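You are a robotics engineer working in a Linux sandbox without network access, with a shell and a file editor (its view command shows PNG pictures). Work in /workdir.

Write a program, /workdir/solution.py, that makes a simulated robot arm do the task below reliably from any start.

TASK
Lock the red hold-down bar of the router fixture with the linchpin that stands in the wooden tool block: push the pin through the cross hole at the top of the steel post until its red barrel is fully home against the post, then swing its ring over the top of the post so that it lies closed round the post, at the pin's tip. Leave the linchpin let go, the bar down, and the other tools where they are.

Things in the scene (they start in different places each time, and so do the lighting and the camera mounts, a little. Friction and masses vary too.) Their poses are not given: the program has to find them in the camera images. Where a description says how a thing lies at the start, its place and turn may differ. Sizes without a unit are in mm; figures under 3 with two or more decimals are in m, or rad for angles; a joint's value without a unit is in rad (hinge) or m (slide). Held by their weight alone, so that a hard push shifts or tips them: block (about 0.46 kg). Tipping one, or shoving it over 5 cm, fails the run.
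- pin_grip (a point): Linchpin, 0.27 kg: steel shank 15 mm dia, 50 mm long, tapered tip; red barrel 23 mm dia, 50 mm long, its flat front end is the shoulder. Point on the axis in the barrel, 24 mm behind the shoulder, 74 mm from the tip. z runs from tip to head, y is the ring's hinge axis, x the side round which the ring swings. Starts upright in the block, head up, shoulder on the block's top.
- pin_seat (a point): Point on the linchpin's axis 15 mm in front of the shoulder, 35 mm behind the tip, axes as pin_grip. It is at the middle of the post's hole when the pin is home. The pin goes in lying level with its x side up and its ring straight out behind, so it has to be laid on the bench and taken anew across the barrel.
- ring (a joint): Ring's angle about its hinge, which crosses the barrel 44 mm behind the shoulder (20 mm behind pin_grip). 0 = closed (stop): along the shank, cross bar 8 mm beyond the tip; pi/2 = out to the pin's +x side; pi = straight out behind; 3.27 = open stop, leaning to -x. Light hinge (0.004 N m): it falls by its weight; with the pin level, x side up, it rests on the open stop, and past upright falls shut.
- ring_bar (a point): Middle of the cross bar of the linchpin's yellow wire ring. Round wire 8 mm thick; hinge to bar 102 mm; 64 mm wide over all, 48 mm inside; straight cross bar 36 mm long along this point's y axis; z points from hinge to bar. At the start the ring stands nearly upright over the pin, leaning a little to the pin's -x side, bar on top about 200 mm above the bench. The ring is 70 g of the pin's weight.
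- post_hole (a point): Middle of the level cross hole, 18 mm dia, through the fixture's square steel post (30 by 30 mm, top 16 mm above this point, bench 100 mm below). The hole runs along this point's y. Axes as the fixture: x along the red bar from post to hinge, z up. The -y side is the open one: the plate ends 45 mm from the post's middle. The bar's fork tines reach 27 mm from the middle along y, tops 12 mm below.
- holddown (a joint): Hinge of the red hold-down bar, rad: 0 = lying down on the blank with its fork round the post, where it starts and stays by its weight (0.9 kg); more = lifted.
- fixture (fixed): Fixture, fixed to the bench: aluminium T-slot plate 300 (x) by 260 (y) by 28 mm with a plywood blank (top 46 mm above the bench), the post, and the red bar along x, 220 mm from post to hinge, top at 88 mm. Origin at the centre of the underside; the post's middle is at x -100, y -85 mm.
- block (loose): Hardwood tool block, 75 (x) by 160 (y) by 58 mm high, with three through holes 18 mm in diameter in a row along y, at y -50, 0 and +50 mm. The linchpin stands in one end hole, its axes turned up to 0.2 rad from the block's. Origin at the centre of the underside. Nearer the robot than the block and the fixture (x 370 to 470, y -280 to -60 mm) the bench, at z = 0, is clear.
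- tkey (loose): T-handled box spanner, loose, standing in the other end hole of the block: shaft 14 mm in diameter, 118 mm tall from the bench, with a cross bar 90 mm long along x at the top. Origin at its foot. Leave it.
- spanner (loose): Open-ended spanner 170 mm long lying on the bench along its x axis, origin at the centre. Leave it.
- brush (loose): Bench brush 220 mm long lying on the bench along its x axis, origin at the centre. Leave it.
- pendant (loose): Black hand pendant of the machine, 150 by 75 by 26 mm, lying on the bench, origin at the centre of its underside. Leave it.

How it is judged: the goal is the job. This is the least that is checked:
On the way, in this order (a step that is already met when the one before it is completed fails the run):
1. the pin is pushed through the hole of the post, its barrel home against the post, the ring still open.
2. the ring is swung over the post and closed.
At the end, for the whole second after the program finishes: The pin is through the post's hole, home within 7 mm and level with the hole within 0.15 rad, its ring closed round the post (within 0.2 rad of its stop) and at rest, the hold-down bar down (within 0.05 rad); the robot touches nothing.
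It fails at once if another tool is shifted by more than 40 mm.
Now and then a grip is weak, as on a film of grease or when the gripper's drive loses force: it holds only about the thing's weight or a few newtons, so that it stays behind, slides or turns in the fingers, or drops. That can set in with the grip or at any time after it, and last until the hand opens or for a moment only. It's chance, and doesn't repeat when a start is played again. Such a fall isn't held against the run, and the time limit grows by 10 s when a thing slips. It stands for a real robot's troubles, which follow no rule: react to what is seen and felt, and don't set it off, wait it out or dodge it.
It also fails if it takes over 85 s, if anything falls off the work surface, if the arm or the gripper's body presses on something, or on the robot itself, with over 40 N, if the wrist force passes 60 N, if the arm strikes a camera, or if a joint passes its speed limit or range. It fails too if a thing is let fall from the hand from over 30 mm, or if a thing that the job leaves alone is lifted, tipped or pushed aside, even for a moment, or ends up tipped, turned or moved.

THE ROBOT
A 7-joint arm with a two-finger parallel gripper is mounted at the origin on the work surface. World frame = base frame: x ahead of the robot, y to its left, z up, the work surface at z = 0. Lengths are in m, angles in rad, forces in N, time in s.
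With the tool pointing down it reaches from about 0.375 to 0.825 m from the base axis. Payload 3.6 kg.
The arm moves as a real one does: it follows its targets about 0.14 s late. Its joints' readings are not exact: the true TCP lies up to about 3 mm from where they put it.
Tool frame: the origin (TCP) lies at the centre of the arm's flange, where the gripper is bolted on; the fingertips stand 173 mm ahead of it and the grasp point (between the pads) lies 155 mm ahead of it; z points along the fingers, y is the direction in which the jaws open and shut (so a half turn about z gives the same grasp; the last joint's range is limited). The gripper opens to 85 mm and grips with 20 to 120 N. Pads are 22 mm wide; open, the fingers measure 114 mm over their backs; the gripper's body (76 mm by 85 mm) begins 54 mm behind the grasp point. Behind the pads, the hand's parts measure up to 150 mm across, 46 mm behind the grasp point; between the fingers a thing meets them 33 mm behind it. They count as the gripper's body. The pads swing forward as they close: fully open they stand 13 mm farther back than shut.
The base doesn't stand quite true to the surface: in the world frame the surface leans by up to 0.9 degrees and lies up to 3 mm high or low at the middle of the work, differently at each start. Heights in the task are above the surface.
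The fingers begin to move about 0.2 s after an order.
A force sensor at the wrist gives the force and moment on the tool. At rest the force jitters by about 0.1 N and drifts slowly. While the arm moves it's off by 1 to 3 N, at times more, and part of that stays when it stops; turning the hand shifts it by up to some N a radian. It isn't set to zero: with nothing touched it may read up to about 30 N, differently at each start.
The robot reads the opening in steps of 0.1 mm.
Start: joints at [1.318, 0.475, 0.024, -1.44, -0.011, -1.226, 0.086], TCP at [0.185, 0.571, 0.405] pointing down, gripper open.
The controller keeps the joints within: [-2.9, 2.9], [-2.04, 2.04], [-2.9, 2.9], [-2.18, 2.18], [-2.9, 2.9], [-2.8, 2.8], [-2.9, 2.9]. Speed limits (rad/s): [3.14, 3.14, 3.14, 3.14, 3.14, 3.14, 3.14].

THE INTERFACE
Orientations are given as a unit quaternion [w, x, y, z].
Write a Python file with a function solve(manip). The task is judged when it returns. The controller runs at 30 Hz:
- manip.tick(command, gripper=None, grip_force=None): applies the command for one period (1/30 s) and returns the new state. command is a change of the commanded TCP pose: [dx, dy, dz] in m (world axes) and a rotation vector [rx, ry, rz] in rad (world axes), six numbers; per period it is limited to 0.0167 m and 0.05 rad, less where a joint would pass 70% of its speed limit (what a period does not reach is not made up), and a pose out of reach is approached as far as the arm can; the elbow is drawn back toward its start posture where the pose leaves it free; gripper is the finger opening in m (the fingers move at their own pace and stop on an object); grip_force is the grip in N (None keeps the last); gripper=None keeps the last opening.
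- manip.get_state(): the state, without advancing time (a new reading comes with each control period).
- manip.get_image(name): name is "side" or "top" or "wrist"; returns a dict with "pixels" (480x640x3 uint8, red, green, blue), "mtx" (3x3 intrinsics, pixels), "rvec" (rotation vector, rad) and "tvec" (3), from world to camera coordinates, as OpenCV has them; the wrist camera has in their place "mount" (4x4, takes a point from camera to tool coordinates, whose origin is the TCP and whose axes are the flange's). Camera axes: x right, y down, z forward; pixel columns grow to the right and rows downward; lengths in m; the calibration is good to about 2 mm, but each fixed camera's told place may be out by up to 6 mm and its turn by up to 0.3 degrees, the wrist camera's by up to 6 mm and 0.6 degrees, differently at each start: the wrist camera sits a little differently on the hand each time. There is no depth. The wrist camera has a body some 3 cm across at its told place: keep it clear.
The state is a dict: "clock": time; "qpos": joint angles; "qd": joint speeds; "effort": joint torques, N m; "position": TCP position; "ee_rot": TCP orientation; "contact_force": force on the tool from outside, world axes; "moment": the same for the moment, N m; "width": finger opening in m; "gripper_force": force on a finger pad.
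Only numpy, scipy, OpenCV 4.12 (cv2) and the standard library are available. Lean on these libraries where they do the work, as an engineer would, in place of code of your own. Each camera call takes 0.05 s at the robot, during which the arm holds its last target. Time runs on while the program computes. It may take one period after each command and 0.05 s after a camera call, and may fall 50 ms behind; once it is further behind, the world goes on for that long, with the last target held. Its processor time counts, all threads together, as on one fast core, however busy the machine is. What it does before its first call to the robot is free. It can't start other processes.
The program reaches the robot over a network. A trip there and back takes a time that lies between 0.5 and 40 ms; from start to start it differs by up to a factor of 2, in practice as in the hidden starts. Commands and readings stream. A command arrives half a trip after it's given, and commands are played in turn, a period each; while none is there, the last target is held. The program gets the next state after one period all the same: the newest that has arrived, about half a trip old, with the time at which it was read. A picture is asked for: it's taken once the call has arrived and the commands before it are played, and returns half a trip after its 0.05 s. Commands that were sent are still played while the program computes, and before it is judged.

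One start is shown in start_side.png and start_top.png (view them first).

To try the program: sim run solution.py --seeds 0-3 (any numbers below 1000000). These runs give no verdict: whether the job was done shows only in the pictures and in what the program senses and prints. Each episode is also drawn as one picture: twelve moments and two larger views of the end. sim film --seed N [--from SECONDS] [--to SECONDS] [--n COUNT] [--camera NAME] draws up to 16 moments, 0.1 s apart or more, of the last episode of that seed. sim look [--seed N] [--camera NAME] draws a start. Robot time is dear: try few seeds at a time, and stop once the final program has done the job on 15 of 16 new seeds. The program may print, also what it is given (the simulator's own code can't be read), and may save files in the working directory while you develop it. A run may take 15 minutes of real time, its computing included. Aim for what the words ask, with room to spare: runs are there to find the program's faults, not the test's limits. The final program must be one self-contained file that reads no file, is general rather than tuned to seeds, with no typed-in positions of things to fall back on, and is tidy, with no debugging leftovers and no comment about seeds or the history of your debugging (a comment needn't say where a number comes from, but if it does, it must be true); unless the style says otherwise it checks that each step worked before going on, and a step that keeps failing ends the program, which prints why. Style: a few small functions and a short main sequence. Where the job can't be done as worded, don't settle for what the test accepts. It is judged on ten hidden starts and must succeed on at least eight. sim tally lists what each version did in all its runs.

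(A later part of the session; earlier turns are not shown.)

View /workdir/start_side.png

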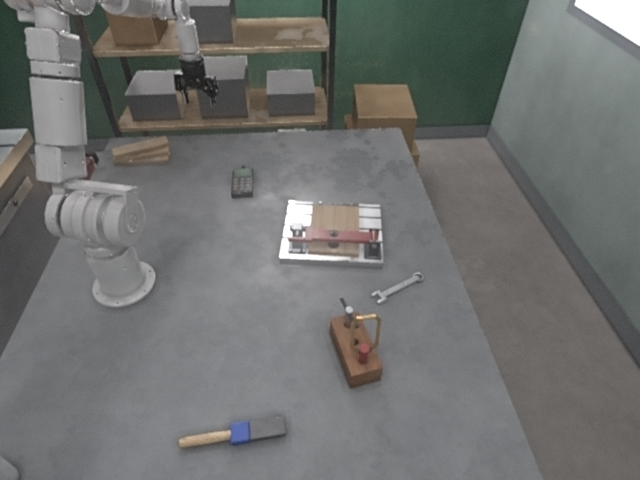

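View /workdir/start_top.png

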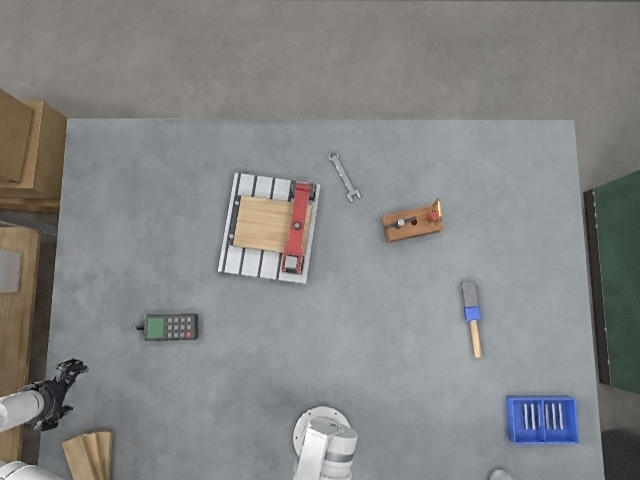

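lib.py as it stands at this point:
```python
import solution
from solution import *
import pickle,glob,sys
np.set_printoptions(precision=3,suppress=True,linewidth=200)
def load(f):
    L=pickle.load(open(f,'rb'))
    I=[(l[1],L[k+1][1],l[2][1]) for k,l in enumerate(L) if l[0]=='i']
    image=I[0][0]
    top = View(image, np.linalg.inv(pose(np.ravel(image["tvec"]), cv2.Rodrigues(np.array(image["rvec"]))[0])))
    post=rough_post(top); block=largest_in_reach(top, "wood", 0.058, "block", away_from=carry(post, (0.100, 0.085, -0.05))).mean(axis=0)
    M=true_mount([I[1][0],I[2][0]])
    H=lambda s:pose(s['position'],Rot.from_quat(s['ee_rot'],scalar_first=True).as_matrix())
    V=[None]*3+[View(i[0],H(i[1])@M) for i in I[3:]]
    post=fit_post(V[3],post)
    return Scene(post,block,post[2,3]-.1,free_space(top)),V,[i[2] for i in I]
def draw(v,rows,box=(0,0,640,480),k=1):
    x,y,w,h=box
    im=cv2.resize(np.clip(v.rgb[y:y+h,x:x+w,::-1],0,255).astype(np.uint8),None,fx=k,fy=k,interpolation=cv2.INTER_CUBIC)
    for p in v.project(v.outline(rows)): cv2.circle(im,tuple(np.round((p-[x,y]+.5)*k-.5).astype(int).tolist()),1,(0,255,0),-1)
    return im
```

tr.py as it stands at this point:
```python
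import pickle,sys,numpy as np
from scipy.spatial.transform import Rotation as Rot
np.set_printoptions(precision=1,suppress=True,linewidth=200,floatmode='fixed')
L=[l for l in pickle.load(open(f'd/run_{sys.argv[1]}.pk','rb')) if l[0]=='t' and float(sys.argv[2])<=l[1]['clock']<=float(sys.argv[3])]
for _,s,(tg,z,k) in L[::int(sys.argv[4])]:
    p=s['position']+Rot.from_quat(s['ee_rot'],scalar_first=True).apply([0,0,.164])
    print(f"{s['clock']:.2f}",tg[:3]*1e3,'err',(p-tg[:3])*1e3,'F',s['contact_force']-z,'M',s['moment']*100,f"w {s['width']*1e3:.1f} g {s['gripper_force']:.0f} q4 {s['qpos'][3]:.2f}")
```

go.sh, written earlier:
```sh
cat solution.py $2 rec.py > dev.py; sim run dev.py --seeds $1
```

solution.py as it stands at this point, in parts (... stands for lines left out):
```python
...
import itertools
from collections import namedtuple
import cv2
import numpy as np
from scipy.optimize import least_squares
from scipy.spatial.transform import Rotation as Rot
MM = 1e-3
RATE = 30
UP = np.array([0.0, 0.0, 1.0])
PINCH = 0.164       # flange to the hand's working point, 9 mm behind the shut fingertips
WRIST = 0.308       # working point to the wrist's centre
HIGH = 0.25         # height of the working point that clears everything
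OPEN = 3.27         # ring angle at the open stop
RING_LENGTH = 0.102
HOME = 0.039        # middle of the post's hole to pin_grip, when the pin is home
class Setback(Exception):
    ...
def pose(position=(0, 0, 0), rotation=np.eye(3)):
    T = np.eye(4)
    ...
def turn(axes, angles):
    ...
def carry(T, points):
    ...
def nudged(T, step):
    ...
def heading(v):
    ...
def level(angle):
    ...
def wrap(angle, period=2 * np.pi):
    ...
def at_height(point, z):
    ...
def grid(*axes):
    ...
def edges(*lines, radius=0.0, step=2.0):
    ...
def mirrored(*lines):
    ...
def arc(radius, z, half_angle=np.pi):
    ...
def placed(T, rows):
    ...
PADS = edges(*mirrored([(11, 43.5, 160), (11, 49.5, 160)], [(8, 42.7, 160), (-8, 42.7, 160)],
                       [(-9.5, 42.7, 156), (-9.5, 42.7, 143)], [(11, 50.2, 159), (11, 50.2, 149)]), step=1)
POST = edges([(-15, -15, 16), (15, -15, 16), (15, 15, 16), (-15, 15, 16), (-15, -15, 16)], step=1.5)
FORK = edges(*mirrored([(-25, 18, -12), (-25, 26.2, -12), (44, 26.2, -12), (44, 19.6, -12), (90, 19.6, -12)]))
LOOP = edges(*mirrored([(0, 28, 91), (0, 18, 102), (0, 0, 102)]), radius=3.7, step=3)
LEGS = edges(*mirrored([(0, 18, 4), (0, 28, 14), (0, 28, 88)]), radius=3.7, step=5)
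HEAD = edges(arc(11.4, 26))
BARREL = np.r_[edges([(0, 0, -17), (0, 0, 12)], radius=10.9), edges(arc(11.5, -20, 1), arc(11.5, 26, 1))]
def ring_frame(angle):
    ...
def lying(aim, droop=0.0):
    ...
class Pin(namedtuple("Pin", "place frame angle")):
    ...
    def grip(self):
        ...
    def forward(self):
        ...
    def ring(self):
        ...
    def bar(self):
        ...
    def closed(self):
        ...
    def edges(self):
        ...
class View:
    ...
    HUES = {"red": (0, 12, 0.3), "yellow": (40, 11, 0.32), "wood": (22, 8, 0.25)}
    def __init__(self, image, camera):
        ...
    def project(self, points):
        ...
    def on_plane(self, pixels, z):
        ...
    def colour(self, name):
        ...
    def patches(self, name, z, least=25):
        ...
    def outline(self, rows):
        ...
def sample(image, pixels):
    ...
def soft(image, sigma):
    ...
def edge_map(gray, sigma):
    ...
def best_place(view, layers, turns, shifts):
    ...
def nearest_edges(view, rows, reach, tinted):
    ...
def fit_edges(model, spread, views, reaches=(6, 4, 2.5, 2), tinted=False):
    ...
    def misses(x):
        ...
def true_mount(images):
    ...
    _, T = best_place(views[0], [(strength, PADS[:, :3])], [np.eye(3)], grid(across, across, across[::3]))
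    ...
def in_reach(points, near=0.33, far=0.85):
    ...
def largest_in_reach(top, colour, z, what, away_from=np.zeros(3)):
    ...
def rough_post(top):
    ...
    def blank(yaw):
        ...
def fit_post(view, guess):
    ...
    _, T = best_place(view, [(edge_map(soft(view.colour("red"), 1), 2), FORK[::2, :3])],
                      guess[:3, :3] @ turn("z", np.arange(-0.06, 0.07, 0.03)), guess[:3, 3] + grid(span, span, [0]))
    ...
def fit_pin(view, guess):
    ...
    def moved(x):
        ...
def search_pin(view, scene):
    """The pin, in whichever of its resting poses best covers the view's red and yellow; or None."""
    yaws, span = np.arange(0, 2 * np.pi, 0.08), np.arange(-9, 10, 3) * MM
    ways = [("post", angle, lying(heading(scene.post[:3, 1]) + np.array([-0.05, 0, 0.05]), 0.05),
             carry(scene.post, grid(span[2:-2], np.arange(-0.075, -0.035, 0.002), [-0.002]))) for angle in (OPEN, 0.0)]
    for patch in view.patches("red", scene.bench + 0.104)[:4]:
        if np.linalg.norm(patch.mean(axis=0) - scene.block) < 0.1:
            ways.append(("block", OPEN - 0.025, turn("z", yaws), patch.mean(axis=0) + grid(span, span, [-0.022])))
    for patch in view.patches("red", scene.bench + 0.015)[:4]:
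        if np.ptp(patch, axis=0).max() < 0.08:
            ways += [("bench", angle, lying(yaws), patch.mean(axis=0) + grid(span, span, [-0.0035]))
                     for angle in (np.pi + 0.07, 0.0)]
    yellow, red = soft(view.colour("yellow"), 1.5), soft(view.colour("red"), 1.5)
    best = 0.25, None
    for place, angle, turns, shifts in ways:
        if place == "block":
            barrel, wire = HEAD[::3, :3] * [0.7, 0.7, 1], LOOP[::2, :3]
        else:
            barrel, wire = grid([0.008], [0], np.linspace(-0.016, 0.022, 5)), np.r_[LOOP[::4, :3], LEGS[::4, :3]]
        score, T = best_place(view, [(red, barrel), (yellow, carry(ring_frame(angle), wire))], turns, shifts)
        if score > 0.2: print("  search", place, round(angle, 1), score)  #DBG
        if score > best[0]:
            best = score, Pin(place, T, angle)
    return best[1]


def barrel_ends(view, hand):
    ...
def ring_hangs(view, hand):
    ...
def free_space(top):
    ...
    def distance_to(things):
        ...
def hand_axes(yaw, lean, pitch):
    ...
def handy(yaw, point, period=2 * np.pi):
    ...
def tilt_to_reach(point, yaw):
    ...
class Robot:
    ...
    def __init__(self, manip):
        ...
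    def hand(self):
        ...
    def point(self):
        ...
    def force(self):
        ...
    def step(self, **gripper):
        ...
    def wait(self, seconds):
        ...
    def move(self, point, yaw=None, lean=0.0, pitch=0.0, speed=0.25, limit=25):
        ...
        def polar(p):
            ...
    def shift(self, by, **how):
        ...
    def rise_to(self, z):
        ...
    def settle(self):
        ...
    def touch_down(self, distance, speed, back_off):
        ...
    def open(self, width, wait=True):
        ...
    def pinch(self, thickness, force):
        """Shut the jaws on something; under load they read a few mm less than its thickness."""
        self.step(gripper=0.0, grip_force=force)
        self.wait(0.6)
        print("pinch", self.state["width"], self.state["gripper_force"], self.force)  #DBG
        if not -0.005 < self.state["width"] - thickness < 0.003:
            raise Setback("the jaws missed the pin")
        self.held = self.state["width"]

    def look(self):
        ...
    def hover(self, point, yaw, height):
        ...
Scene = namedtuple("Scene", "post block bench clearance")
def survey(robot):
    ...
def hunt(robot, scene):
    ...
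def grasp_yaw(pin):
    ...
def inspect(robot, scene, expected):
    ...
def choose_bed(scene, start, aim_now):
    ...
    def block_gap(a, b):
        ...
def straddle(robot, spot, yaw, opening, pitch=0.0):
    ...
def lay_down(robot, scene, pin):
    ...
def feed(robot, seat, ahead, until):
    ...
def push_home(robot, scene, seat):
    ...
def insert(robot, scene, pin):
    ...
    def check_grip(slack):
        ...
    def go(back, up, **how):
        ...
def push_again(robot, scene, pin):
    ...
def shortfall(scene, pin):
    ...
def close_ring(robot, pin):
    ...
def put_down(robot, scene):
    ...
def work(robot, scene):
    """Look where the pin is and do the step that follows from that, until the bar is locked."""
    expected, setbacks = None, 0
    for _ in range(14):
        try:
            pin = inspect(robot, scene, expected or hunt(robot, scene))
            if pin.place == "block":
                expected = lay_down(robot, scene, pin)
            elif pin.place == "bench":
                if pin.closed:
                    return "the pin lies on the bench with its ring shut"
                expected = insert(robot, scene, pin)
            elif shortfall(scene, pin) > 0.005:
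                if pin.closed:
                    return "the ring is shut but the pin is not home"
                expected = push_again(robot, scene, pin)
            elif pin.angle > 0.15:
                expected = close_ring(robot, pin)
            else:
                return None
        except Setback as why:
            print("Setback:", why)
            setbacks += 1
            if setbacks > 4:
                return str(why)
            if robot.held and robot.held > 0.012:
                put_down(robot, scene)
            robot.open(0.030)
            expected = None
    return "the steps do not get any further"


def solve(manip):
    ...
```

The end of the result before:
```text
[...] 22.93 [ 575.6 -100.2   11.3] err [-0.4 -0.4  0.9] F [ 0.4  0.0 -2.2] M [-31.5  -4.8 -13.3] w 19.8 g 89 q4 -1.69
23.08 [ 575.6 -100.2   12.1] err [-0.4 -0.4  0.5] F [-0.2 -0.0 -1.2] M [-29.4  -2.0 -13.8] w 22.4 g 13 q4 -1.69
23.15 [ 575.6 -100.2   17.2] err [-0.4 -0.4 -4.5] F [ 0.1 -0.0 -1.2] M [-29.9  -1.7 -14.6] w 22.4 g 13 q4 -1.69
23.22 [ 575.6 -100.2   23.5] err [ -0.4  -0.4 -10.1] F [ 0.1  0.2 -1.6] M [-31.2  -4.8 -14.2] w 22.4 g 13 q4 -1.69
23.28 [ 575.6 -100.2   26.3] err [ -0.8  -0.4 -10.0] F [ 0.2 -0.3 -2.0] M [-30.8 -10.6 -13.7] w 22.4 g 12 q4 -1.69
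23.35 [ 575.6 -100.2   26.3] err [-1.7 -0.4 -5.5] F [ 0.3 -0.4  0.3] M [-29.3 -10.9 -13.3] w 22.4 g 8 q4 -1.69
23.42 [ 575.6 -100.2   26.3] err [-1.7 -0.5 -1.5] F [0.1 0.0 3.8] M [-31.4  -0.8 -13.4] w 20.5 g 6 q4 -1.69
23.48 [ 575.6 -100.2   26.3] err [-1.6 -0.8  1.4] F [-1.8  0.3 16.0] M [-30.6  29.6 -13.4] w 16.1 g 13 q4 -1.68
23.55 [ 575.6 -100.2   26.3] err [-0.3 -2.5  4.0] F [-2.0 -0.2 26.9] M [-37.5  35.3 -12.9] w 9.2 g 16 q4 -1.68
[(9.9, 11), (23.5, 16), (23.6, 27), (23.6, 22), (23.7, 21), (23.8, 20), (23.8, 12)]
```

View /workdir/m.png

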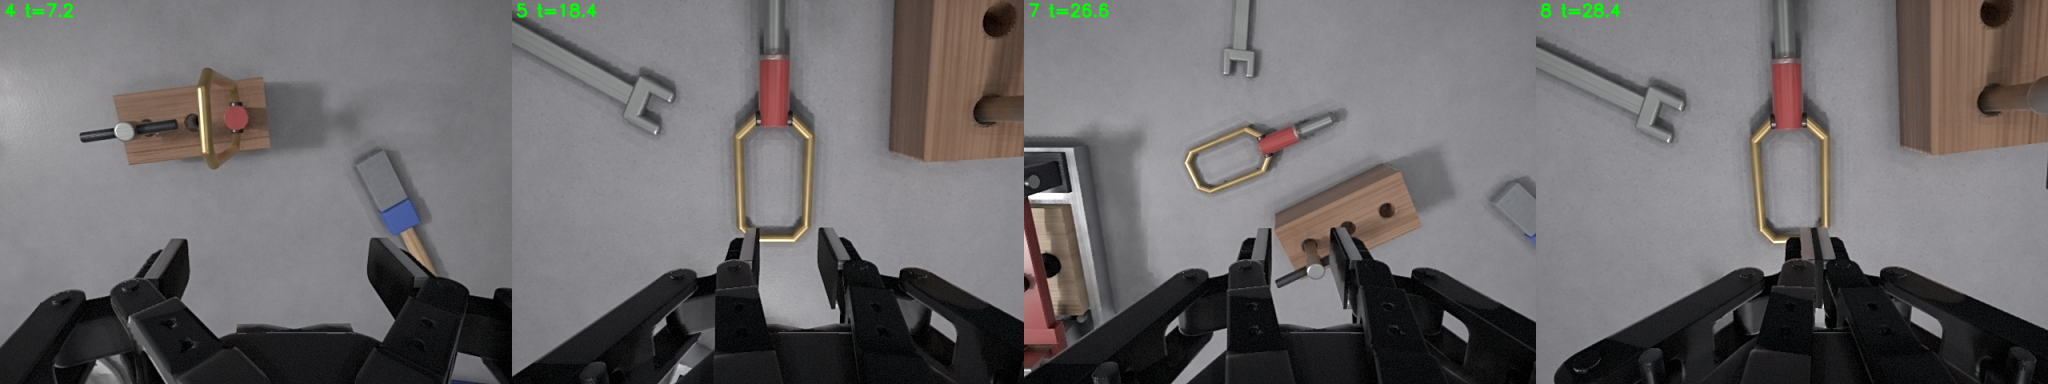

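```bash
cd /workdir; cat > t13.py <<'E'
from lib import *
solution.print=lambda *a:None
out=[]
for f in glob.glob('d/run_*'):
    sc,V,T=load(f); v=V[4]; g=search_pin(v,sc)
    y,r=soft(v.colour("yellow"), 1.5), soft(v.colour("red"), 1.5)
    print(f,sample(r,v.project(carry(g.frame,HEAD[::3,:3]*[.7,.7,1]))[None]).mean(),sample(y,v.project(carry(g.ring,LOOP[::2,:3]))[None]).mean(),heading(g.frame[:3,0]),g.grip)
    u=v.project(g.grip).astype(int); out.append(draw(v,g.edges(),(u[0]-80,max(0,u[1]-90),160,180),3))
while len(out)%4: out.append(out[0]*0)
cv2.imwrite('m.png',np.vstack([np.hstack(out[i:i+4]) for i in range(0,len(out),4)]))
E
python3 t13.py
```

View /workdir/m.png

```text
d/run_1d48e9.pk 0.7315693 0.98384804 -1.8831853071795863 [ 0.452 -0.215  0.08 ]
d/run_09c6e9.pk 0.41811302 0.99563175 -1.4031853071795863 [ 0.549 -0.331  0.082]
d/run_42f4a6.pk 0.9665899 0.9630425 -2.043185307179586 [ 0.568 -0.297  0.082]
d/run_cec0ed.pk 0.55876356 0.9397535 -1.563185307179587 [ 0.53  -0.227  0.079]
d/run_060b40.pk 0.3980446 0.91686785 -1.4031853071795863 [ 0.475 -0.205  0.084]
d/run_7f1f40.pk 0.7247548 0.96093655 -1.6431853071795868 [ 0.467 -0.309  0.082]
d/run_a5fc33.pk 0.47838068 0.8755049 -1.4831853071795866 [ 0.585 -0.38   0.08 ]
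d/run_74385c.pk 0.99976474 0.7241714 -1.8831853071795863 [ 0.509 -0.186  0.079]
```

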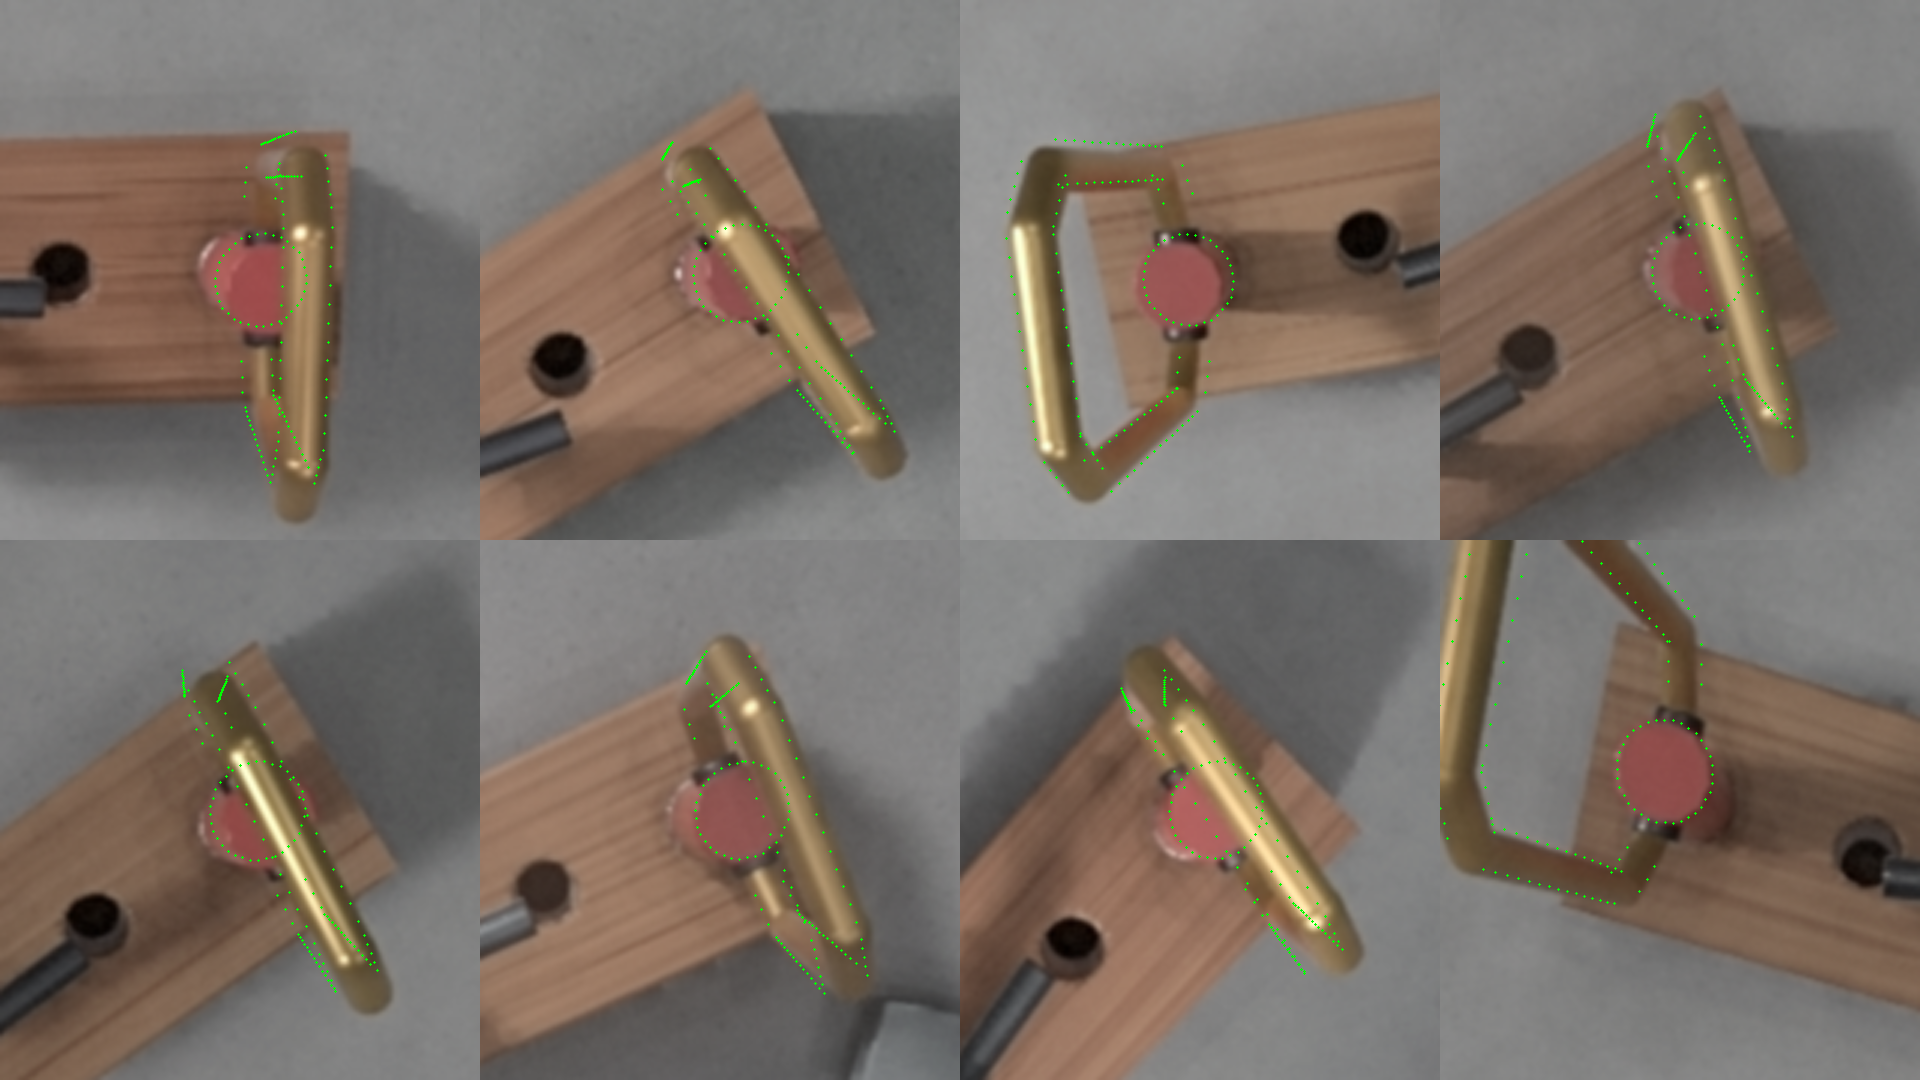

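```bash
cd /workdir; python3 - <<'E'
s=open('solution.py').read()
def R(a,b):
    global s
    assert s.count(a)==1,(s.count(a),a)
    s=s.replace(a,b)
R('''            barrel, wire = HEAD[::3, :3] * [0.7, 0.7, 1], LOOP[::2, :3]
        else:
            barrel, wire = grid([0.008], [0], np.linspace(-0.016, 0.022, 5)), np.r_[LOOP[::4, :3], LEGS[::4, :3]]
        score, T = best_place(view, [(red, barrel), (yellow''','''            barrel, wire = (red + yellow / 2, HEAD[::3, :3] * [0.7, 0.7, 1]), LOOP[::2, :3]
        else:
            barrel, wire = (red, grid([0.008], [0], np.linspace(-0.016, 0.022, 5))), np.r_[LOOP[::4, :3], LEGS[::4, :3]]
        score, T = best_place(view, [barrel, (yellow''')
R('''        if place == "block":
            barrel''','''        if place == "block":    # the ring may hide part of the head
            barrel''')
R("best = 0.25, None","best = 0.45, None")
R('''            raise Setback("the jaws missed the pin")
''','''            raise Setback("the jaws missed the pin")
        if self.state["gripper_force"] < 0.7 * force:
            raise Setback("the grip is weak")
''')
R('''            pin = inspect(robot, scene, expected or hunt(robot, scene))
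''','''            pin = None
            pin = inspect(robot, scene, expected or hunt(robot, scene))
''')
R('''            expected = None
''','''            still_there = pin and min(np.linalg.norm(robot.point - at) for at in (pin.grip, pin.bar)) < 0.06
            expected = pin if still_there else None
''')
open('solution.py','w').write(s)
E
cat > brief.sh <<'E'
grep -v "drawn\|search\|fit_pin\| grip \[\|pinch\|radius\|printed\| post \[.*mount"
E
bash go.sh 100-107 > o1.txt; bash brief.sh < o1.txt
```

```text
seed 100: ran (47.97 s, 0.53 s of it while the program computed)
  peaks (forces smoothed over 0.04 s; joint_speed as a share of its limit): {'wrist_N': 8.49, 'joint_speed': 0.44}
      7.7 pin block [ 0.5008 -0.2027  0.0802] -1.301650623994693 3.24 [ 0.2114 -0.3111 -0.0199]
      7.7 bed 0.43 [ 0.584  -0.107   0.0116] -0.9000000000000007
     19.0 pin bench [ 0.5676 -0.0916  0.0073] -0.9022388951786076 3.21 [ 0.2401 -0.1847 -0.0928]
     21.8 bench touch -0.0007483129238303821
     24.1 hang 0.0
     28.7 touch -0.0016242035023838544
     34.4 home True [ 0.001   0.0005 -0.0002] [-2.771 -5.644  0.99 ]
     37.4 pin post [0.3861 0.1197 0.0973] 1.2692178600304467 3.27 [ 0.0015 -0.0408 -0.0028]
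     46.4 pin post [0.3842 0.1204 0.0988] 1.212223212377883 -0.06 [-0.0004 -0.0407 -0.0013]
     46.4 The pin is home and its ring is closed.
    log 5b1e9b end 46.4
seed 101: ran (51.2 s, 0.59 s of it while the program computed)
  peaks (forces smoothed over 0.04 s; joint_speed as a share of its limit): {'wrist_N': 11.27, 'joint_speed': 0.7}
      8.1 pin block [ 0.5509 -0.1931  0.078 ] -1.604270632332568 3.24 [ 0.0334 -0.2832 -0.0189]
      8.1 bed 0.56 [ 0.424  -0.148   0.0084] 0.8999999999999981
     21.5 pin bench [ 0.4465 -0.1544  0.0073] 0.8884911224001669 3.21 [-0.0682 -0.2378 -0.0896]
     23.3 resync [0.04   0.0497 0.0251]
     25.4 bench touch -0.0019506886614136416
     27.8 hang 0.0
     30.0 resync [0.0002 0.003  0.0003]
     31.7 touch -0.0010190007280470523
     37.6 home True [0.0008 0.0044 0.0009] [ 1.3135 -6.5831 -0.5306]
     40.6 pin post [0.5039 0.0462 0.0945] 1.6512886717748496 3.27 [ 0.002  -0.0413 -0.0024]
     49.7 pin post [0.5023 0.0462 0.0958] 1.6081630396785742 -0.07 [ 0.0004 -0.0412 -0.0011]
     49.7 The pin is home and its ring is closed.
    log f80bc7 end 49.7
seed 102: ran (49.67 s, 0.57 s of it while the program computed)
  peaks (forces smoothed over 0.04 s; joint_speed as a share of its limit): {'wrist_N': 10.17, 'joint_speed': 0.47}
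      8.3 pin block [ 0.556  -0.4157  0.0735] -1.5640934414202443 3.21 [ 0.1922 -0.4228 -0.024 ]
      8.3 bed 0.42 [ 0.4259 -0.2862  0.009 ] -1.6500000000000004
     19.6 pin bench [ 0.4229 -0.2638  0.0048] -1.661346791231875 3.21 [ 0.0408 -0.2892 -0.0927]
     22.4 bench touch -0.0014883001357390525
     24.8 hang 0.0
     30.7 touch -0.0004186152760570702
     36.2 home True [-0.0004  0.0005  0.0003] [-0.1006 -7.2824 -1.3694]
     39.2 pin post [ 0.4141 -0.0128  0.096 ] 1.4139185997365962 3.27 [-0.0001 -0.0414 -0.0015]
     48.1 pin post [ 0.4153 -0.0121  0.0965] 1.4354400521822444 -0.03 [ 0.0009 -0.0405 -0.001 ]
     48.1 The pin is home and its ring is closed.
    log b37858 end 48.1
seed 103: ran (51.44 s, 0.36 s of it while the program computed)
  peaks (forces smoothed over 0.04 s; joint_speed as a share of its limit): {'wrist_N': 12.93, 'joint_speed': 0.47}
      8.9 pin block [ 0.5281 -0.4166  0.0755] -1.3268512234573127 3.21 [-0.0014 -0.4166 -0.0211]
      8.9 bed 0.92 [ 0.3374 -0.2811  0.008 ] -2.1
     20.6 pin bench [ 0.3463 -0.2601  0.0058] -2.1009663872840587 3.21 [-0.1377 -0.2192 -0.0908]
     23.5 bench touch -0.0022465806503107946
     25.9 hang 0.0
     32.5 touch -0.0017473711540961015
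     37.9 home True [-0.0006 -0.0001  0.0004] [ 2.0159 -5.9502 -0.8246]
     40.9 pin post [ 0.434  -0.053   0.0941] 1.833318704500816 3.27 [-0.0004 -0.041  -0.0025]
     49.9 pin post [ 0.4321 -0.0527  0.0952] 1.794433421569061 -0.05 [-0.0022 -0.0402 -0.0014]
     49.9 The pin is home and its ring is closed.
    log 3cfe2f end 49.9
seed 104: ran (48.73 s, 0.44 s of it while the program computed)
  peaks (forces smoothed over 0.04 s; joint_speed as a share of its limit): {'wrist_N': 12.14, 'joint_speed': 0.46}
      7.5 pin block [ 0.5281 -0.222   0.078 ] -1.6208509098029578 3.22 [ 0.1678 -0.318  -0.0218]
      7.5 bed 0.42 [ 0.4068 -0.1679  0.0113] -1.8000000000000003
     18.8 pin bench [ 0.4101 -0.146   0.0095] -1.7890679100021112 3.21 [ 0.0348 -0.2733 -0.0902]
     21.7 bench touch -0.0026246726815684542
     24.1 hang 0.0
     29.7 touch -0.0006353359302806658
     35.2 home True [0.001  0.0001 0.0001] [-1.8364 -6.3537 -0.9175]
     38.2 pin post [0.4356 0.0871 0.0984] 1.336026964081869 3.27 [ 0.0022 -0.0411 -0.0013]
     47.2 pin post [0.4348 0.0882 0.0997] 1.312047014752548 -0.05 [ 0.0012 -0.0403 -0.0001]
     47.2 The pin is home and its ring is closed.
    log c7db5a end 47.2
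seed 105: ran (49.7 s, 0.59 s of it while the program computed)
  peaks (forces smoothed over 0.04 s; joint_speed as a share of its limit): {'wrist_N': 9.64, 'joint_speed': 0.51}
      8.0 pin block [ 0.5483 -0.2906  0.0818] -1.4357964136019947 3.23 [ 0.0724 -0.4736 -0.02  ]
      8.0 bed 0.45 [ 0.4259 -0.1512  0.0133] -1.6500000000000004
     19.2 pin bench [ 0.4242 -0.1294  0.0121] -1.6563509126527558 3.21 [-0.05   -0.3111 -0.0897]
     21.9 bench touch -0.0008693329104397136
     24.3 hang 0.0
     30.5 touch -0.0010616928005527868
     36.1 home True [0.0009 0.0011 0.0002] [ 1.3505 -8.6358 -0.71  ]
     39.1 pin post [0.4733 0.1411 0.1015] 1.587390216518494 3.27 [ 0.0021 -0.0411 -0.0003]
     48.1 pin post [0.4723 0.142  0.1018] 1.5845622779432469 -0.06 [ 0.001  -0.0402 -0.    ]
     48.1 The pin is home and its ring is closed.
    log 1352a7 end 48.1
seed 106: ran (49.55 s, 0.48 s of it while the program computed)
  peaks (forces smoothed over 0.04 s; joint_speed as a share of its limit): {'wrist_N': 10.77, 'joint_speed': 0.37}
      7.4 pin block [ 0.5889 -0.1172  0.0789] -2.003740800208848 3.21 [ 0.1098 -0.314  -0.0203]
      7.4 bed 0.43 [ 0.4774 -0.0561  0.0107] -2.1
     18.7 pin bench [ 0.4877 -0.0358  0.009 ] -2.104505005303312 3.21 [ 0.0074 -0.2341 -0.0902]
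     21.6 bench touch -0.002493800524543165
     24.0 hang 0.0
     30.4 touch 0.0005930675604109634
     36.0 home True [0.0003 0.0003 0.0001] [-0.9786 -7.5101 -0.373 ]
     39.1 pin post [0.4855 0.1568 0.0988] 1.5613343619303808 3.27 [ 0.0023 -0.0416 -0.0004]
     48.0 pin post [0.4843 0.1577 0.0985] 1.5468167316367187 -0.04 [ 0.0011 -0.0406 -0.0007]
     48.0 The pin is home and its ring is closed.
    log ec2df2 end 48.0
seed 107: ran (49.93 s, 0.45 s of it while the program computed)
  peaks (forces smoothed over 0.04 s; joint_speed as a share of its limit): {'wrist_N': 8.42, 'joint_speed': 0.44}
      8.9 pin block [ 0.4642 -0.2781  0.0807] -1.2617984344357682 3.23 [-0.0084 -0.3366 -0.0185]
      8.9 bed 0.38 [ 0.5632 -0.186   0.0107] -1.2000000000000006
     20.2 pin bench [ 0.5515 -0.1664  0.0079] -1.212867391598194 3.21 [ 0.096  -0.2407 -0.0912]
     22.8 bench touch -0.00031433443166510935
     25.2 hang 0.0
     31.1 touch -0.0016253195755656716
     36.4 home True [-0.      0.0004  0.0007] [ 0.9272 -6.4103 -1.0098]
     39.4 pin post [0.4255 0.015  0.098 ] 1.7317863957751567 3.27 [ 0.0012 -0.0412 -0.0011]
     48.4 pin post [0.4242 0.0145 0.0981] 1.7116520024073159 -0.05 [-0.0002 -0.0414 -0.0011]
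     48.4 The pin is home and its ring is closed.
    log aa9615 end 48.4
8 run
```

```bash
cd /workdir; python3 - <<'E'
import pickle,numpy as np
from scipy.spatial.transform import Rotation as Rot
np.set_printoptions(precision=2,suppress=True,linewidth=200)
L=[l for l in pickle.load(open('d/run_f80bc7.pk','rb')) if l[0]=='t']
for l in L[::8]:
    s=l[1];p=s['position']+Rot.from_quat(s['ee_rot'],scalar_first=True).apply([0,0,.164])
    if 11<l[1]['clock']<22: print(round(l[1]['clock'],2),l[1]['qpos'],np.abs(l[1]['qd']).max().round(2),l[2][0],(p-l[2][0][:3])*1e3)
E
python3 tr.py f80bc7 29 38 8; grep -h "search post\|search bench 3" o1.txt | awk '{print $3,$4,$5}' | sort | awk '{printf "%s ",$0; if(NR%6==0)print ""}'
```

```text
11.07 [-0.2   0.48 -0.06 -1.54  0.03 -1.13 -0.23] 0.18 [ 0.55 -0.18  0.23 -0.03  0.    0.  ] [ -2.04   1.78 -22.82]
11.33 [-0.21  0.45 -0.05 -1.49  0.02 -1.2  -0.23] 0.28 [ 0.55 -0.18  0.26 -0.03  0.    0.  ] [ -0.69  -0.64 -21.03]
11.6 [-0.22  0.43 -0.04 -1.45  0.02 -1.26 -0.22] 0.13 [ 0.55 -0.18  0.27 -0.03  0.    0.  ] [-0.02 -0.23 -5.46]
11.87 [-0.22  0.43 -0.03 -1.44  0.01 -1.27 -0.24] 0.17 [ 0.55 -0.18  0.27  0.04  0.    0.  ] [ 2.05 -2.32  0.22]
12.13 [-0.23  0.41 -0.01 -1.46  0.   -1.27 -0.33] 0.53 [ 0.54 -0.17  0.27  0.21  0.    0.  ] [ 4.45 -5.1   1.41]
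12.4 [-0.24  0.39  0.03 -1.49 -0.01 -1.26 -0.51] 0.81 [ 0.54 -0.16  0.27  0.46  0.    0.  ] [ 6.21 -7.3   1.47]
12.67 [-0.26  0.36  0.07 -1.53 -0.03 -1.25 -0.76] 1.05 [ 0.53 -0.15  0.27  0.79  0.    0.  ] [ 7.64 -8.75  1.55]
12.93 [-0.28  0.33  0.12 -1.58 -0.04 -1.23 -1.06] 1.21 [ 0.51 -0.14  0.27  1.15  0.    0.  ] [ 8.57 -9.33  1.64]
13.2 [-0.29  0.29  0.16 -1.63 -0.05 -1.22 -1.4 ] 1.26 [ 0.5  -0.12  0.27  1.52  0.    0.  ] [ 8.86 -9.06  1.73]
13.47 [-0.3   0.26  0.2  -1.67 -0.05 -1.21 -1.73] 1.21 [ 0.49 -0.11  0.27  1.86  0.    0.  ] [ 8.45 -8.05  1.82]
13.73 [-0.3   0.23  0.22 -1.71 -0.05 -1.2  -2.03] 1.05 [ 0.48 -0.1   0.27  2.14  0.    0.  ] [ 7.28 -6.79  1.92]
14.0 [-0.3   0.21  0.23 -1.74 -0.05 -1.2  -2.28] 0.78 [ 0.47 -0.09  0.27  2.35  0.    0.  ] [ 5.26 -6.7   2.09]
14.27 [-0.28  0.2   0.22 -1.76 -0.05 -1.19 -2.44] 0.46 [ 0.47 -0.09  0.27  2.46  0.    0.  ] [ 3.46 -3.22  2.09]
14.53 [-0.27  0.19  0.2  -1.76 -0.04 -1.19 -2.51] 0.1 [ 0.47 -0.09  0.26  2.47  0.    0.  ] [ 0.99 -1.12 13.9 ]
14.8 [-0.24  0.22  0.18 -1.81 -0.04 -1.11 -2.52] 0.45 [ 0.47 -0.09  0.21  2.47  0.    0.  ] [ 0.62  0.2  28.34]
15.07 [-0.22  0.25  0.15 -1.85 -0.03 -1.04 -2.53] 0.27 [ 0.46 -0.1   0.21  2.47 -0.06  0.  ] [ 7.29 11.95  7.07]
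15.33 [-0.31  0.24  0.12 -1.9   0.1  -0.96 -2.73] 1.16 [ 0.44 -0.14  0.19  2.47 -0.24  0.  ] [17.64 27.79  8.73]
15.6 [-0.75  0.19  0.45 -2.    0.19 -0.9  -2.89] 2.09 [ 0.41 -0.17  0.17  2.47 -0.42  0.  ] [25.04 29.55 12.  ]
15.87 [-1.3   0.18  1.02 -2.11  0.21 -0.84 -2.9 ] 1.85 [ 0.4  -0.18  0.17  2.47 -0.5   0.  ] [28.72 32.52 11.41]
16.13 [-1.5   0.19  1.22 -2.15  0.21 -0.81 -2.9 ] 0.13 [ 0.39 -0.19  0.16  2.47 -0.5   0.  ] [26.55 30.85 16.85]
16.4 [-1.5   0.24  1.22 -2.18  0.17 -0.77 -2.9 ] 0.23 [ 0.38 -0.2   0.13  2.47 -0.5   0.  ] [33.96 42.55 25.91]
16.67 [-1.48  0.31  1.15 -2.18  0.1  -0.73 -2.9 ] 0.29 [ 0.37 -0.22  0.11  2.47 -0.5   0.  ] [40.27 35.02 28.13]
16.93 [-1.46  0.37  1.1  -2.18  0.04 -0.71 -2.9 ] 0.17 [ 0.36 -0.23  0.09  2.47 -0.5   0.  ] [42.39 25.25 21.23]
17.2 [-1.46  0.39  1.07 -2.18  0.01 -0.7  -2.9 ] 0.16 [ 0.36 -0.23  0.08  2.47 -0.46  0.  ] [40.24 18.64 18.56]
17.47 [-1.35  0.38  0.97 -2.18 -0.06 -0.69 -2.84] 0.71 [ 0.35 -0.24  0.07  2.47 -0.33  0.  ] [43.48 23.58 27.55]
17.73 [-1.11  0.38  0.74 -2.18 -0.21 -0.67 -2.69] 1.06 [ 0.34 -0.25  0.04  2.47 -0.15  0.  ] [43.59 24.15 34.54]
18.0 [-0.84  0.42  0.5  -2.18 -0.38 -0.66 -2.53] 0.84 [ 0.33 -0.26  0.02  2.47 -0.02  0.  ] [40.21 22.83 32.89]
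18.27 [-0.68  0.45  0.36 -2.17 -0.45 -0.66 -2.44] 0.3 [ 0.33 -0.26  0.02  2.47  0.    0.  ] [39.23 21.49 25.88]
18.53 [-0.63  0.46  0.31 -2.16 -0.44 -0.66 -2.45] 0.18 [ 0.33 -0.26  0.02  2.47  0.    0.  ] [40.25 20.15 24.8 ]
18.8 [-0.6   0.47  0.26 -2.15 -0.42 -0.65 -2.48] 0.15 [ 0.33 -0.26  0.02  2.47  0.    0.  ] [38.78 17.67 24.91]
19.07 [-0.57  0.47  0.23 -2.13 -0.39 -0.65 -2.51] 0.19 [ 0.33 -0.26  0.05  2.47  0.    0.  ] [38.59 17.95 -1.19]
19.33 [-0.58  0.38  0.22 -2.09 -0.31 -0.77 -2.59] 0.57 [ 0.33 -0.26  0.1   2.47  0.    0.  ] [ 37.    14.78 -11.35]
19.6 [-0.56  0.32  0.21 -2.05 -0.26 -0.86 -2.64] 0.12 [ 0.33 -0.26  0.11  2.42  0.    0.  ] [38.   17.1  21.75]
19.87 [-0.53  0.32  0.17 -2.03 -0.23 -0.88 -2.56] 0.53 [ 0.34 -0.26  0.11  2.22  0.    0.  ] [34.37 17.21 26.39]
20.13 [-0.48  0.34  0.11 -1.99 -0.18 -0.92 -2.36] 0.93 [ 0.34 -0.25  0.11  1.91  0.    0.  ] [29.39 20.03 26.74]
20.4 [-0.42  0.37  0.05 -1.95 -0.1  -0.96 -2.08] 1.1 [ 0.35 -0.25  0.11  1.55  0.    0.  ] [26.8  26.72 26.69]
20.67 [-0.37  0.39 -0.01 -1.91 -0.01 -0.98 -1.79] 1.05 [ 0.36 -0.25  0.11  1.22  0.    0.  ] [28.33 35.35 26.66]
20.93 [-0.34  0.4  -0.06 -1.88  0.06 -1.   -1.54] 0.79 [ 0.36 -0.24  0.11  0.98  0.    0.  ] [32.84 42.79 26.69]
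21.2 [-0.32  0.41 -0.09 -1.87  0.11 -1.   -1.39] 0.34 [ 0.37 -0.24  0.11  0.9   0.    0.  ] [37.58 47.7  26.73]
21.47 [-0.31  0.42 -0.09 -1.87  0.11 -1.   -1.35] 0.02 [ 0.37 -0.24  0.11  0.9   0.    0.  ] [39.08 49.76 25.89]
21.88 [-0.31  0.42 -0.09 -1.87  0.11 -1.   -1.35] 0.06 [ 0.38 -0.23  0.1   0.9   0.    0.  ] [27.26 40.85 34.8 ]
29.02 [503.7  18.5 135.3] err [ 1.1  3.7 13.6] F [-1.7 -1.5 -2.0] M [ 16.1  26.1 -83.7] w 19.8 g 89 q4 -1.85
29.29 [503.7  18.5 127.9] err [2.6 1.9 3.8] F [-1.9 -1.3 -3.0] M [ 17.8  28.6 -84.1] w 19.8 g 89 q4 -1.86
29.56 [503.7  18.5 127.9] err [1.5 2.0 1.1] F [-1.7 -1.6 -2.6] M [ 19.1  27.0 -83.5] w 19.8 g 89 q4 -1.86
29.82 [503.7  18.5 127.9] err [-0.0  2.5  0.3] F [-1.4 -1.6 -2.2] M [ 17.1  26.9 -84.3] w 19.8 g 89 q4 -1.86
30.09 [503.7  18.5 127.9] err [0.5 3.1 0.5] F [-1.3 -1.7 -2.3] M [ 17.2  27.7 -85.2] w 19.8 g 89 q4 -1.86
30.36 [503.7  18.5 127.9] err [ 2.1  0.3 -0.0] F [-1.8 -1.6 -2.5] M [ 16.3  28.4 -83.1] w 19.8 g 89 q4 -1.86
30.62 [503.7  18.5 127.2] err [1.1 0.2 0.7] F [-0.0  0.2  0.2] M [ 17.5  28.5 -83.5] w 19.8 g 89 q4 -1.86
30.89 [503.7  18.5 124.5] err [1.4 0.3 3.5] F [ 0.3 -0.4  0.2] M [ 17.0  29.9 -84.2] w 19.8 g 89 q4 -1.86
31.16 [503.7  18.5 121.9] err [1.3 0.2 3.3] F [ 0.3 -0.3  0.0] M [ 17.3  29.6 -84.9] w 19.8 g 89 q4 -1.86
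31.43 [503.7  18.5 119.2] err [1.0 0.2 2.5] F [-0.1  0.1  0.1] M [ 16.6  28.8 -84.0] w 19.8 g 89 q4 -1.86
31.69 [503.7  18.5 124.4] err [ 1.0  0.1 -5.2] F [-0.0 -0.7  3.3] M [ 31.9  34.6 -82.7] w 19.8 g 89 q4 -1.86
31.96 [503.7  17.7 124.4] err [-1.4  0.7 -3.5] F [ 0.1 -0.4  0.1] M [ 16.2  29.0 -84.4] w 19.8 g 89 q4 -1.86
32.23 [505.3  -6.5 124.9] err [-0.4 20.4 -0.8] F [-0.8  2.2 -0.4] M [ 41.3  27.8 -84.1] w 19.8 g 89 q4 -1.85
32.49 [505.3  -6.5 107.7] err [ 1.7 -1.4 16.7] F [ 0.8 -1.7  0.8] M [  3.4  27.6 -83.3] w 19.8 g 89 q4 -1.85
32.76 [505.3  -6.5  96.9] err [2.1 0.1 6.1] F [-0.2  0.2 -1.0] M [ 19.4  28.9 -84.1] w 19.8 g 89 q4 -1.87
33.02 [505.3  -6.5  96.9] err [ 1.4 -1.3  1.0] F [ 0.2 -0.1 -0.0] M [ 17.2  28.2 -84.5] w 19.8 g 89 q4 -1.87
33.29 [505.3  -6.5  96.9] err [1.0 0.0 0.6] F [ 0.1 -0.0  0.3] M [ 17.3  29.5 -84.1] w 19.8 g 89 q4 -1.87
33.66 [505.0  -2.3  96.9] err [ 0.9 -2.7  0.4] F [-0.1 -0.2 -0.1] M [ 15.7  28.9 -83.5] w 19.8 g 89 q4 -1.87
33.92 [504.7   2.4  96.9] err [ 1.0 -2.8  0.5] F [ 0.4  0.1 -0.4] M [ 17.8  29.0 -84.6] w 19.8 g 89 q4 -1.87
34.19 [504.4   7.1  96.9] err [ 1.1 -2.8  0.6] F [ 0.3 -0.6  0.1] M [ 18.1  29.0 -85.1] w 19.8 g 89 q4 -1.87
34.46 [504.1  11.7  96.9] err [ 1.3 -2.9  0.7] F [ 0.2  0.0 -0.2] M [ 17.6  28.8 -84.0] w 19.8 g 89 q4 -1.87
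34.82 [503.6  19.5  96.9] err [ 1.5 -2.5  0.7] F [-0.0  0.2  0.1] M [ 20.2  29.5 -84.4] w 19.8 g 89 q4 -1.87
35.08 [503.1  27.3  96.9] err [ 1.5 -4.8  0.6] F [ 0.0 -0.3 -0.1] M [ 17.1  29.5 -83.9] w 19.8 g 89 q4 -1.87
35.35 [502.6  35.1  96.9] err [ 1.4 -4.8  0.6] F [ 0.2 -0.3 -0.2] M [ 17.4  28.8 -84.0] w 19.8 g 89 q4 -1.87
35.62 [502.2  40.9  96.9] err [ 1.1 -3.4  0.6] F [ 0.2  0.1 -0.1] M [ 17.0  28.8 -83.4] w 19.8 g 89 q4 -1.87
35.88 [502.0  44.3  96.9] err [ 0.8 -1.9  0.3] F [ 0.0 -0.0 -0.4] M [ 16.7  29.6 -84.1] w 19.8 g 89 q4 -1.87
36.15 [501.9  46.5  96.9] err [ 0.5 -1.3  0.2] F [ 0.4 -0.1 -0.4] M [ 17.2  29.5 -85.0] w 19.8 g 89 q4 -1.87
36.42 [501.7  48.6  96.9] err [ 0.3 -1.4  0.1] F [-0.2 -0.2 -0.3] M [ 16.6  29.0 -83.8] w 19.8 g 89 q4 -1.87
36.68 [501.6  50.7  96.9] err [ 0.9 -1.2  0.4] F [0.1 0.0 0.1] M [ 17.2  29.0 -84.1] w 19.8 g 89 q4 -1.87
36.95 [501.5  52.8  96.9] err [ 1.0 -1.2  0.5] F [ 0.3 -0.2  0.0] M [ 17.6  29.2 -84.0] w 19.8 g 89 q4 -1.87
37.22 [501.3  54.7  96.9] err [ 1.0 -2.0  0.6] F [ 0.6 -3.5 -0.0] M [-47.4  22.1 -85.5] w 19.8 g 89 q4 -1.87
37.48 [501.2  56.2  96.9] err [ 1.1 -3.4  0.8] F [ 0.7 -4.2 -0.7] M [-68.6  15.9 -87.4] w 19.8 g 89 q4 -1.87
37.75 [502.4  50.9  97.8] err [-0.1  2.0  0.1] F [ 0.6 -4.8 -1.2] M [-73.9  18.0 -85.5] w 19.8 g 89 q4 -1.87
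bench 3.2 0.34148073 bench 3.2 0.378518 bench 3.2 0.46219727 bench 3.2 0.46349266 bench 3.2 0.464738 bench 3.2 0.46524742 
bench 3.2 0.46538964 bench 3.2 0.46726584 bench 3.2 0.47382256 bench 3.2 0.5691598 bench 3.2 0.6005454 bench 3.2 0.7076737 
bench 3.2 0.72720414 bench 3.2 0.7772344 bench 3.2 0.79969573 bench 3.2 0.83537513 bench 3.2 0.8509904 bench 3.2 0.86433953 
post 0.0 0.8732975 post 0.0 0.97686607 post 0.0 0.9847379 post 0.0 0.9898128 post 0.0 0.9949174 post 0.0 0.9952554 
post 0.0 0.99627566 post 0.0 0.99863064 post 3.3 0.9315751 post 3.3 0.96142143 post 3.3 0.9628536 post 3.3 0.97239596 
post 3.3 0.9788995 post 3.3 0.9838245 post 3.3 0.9865024 post 3.3 0.9892812
```

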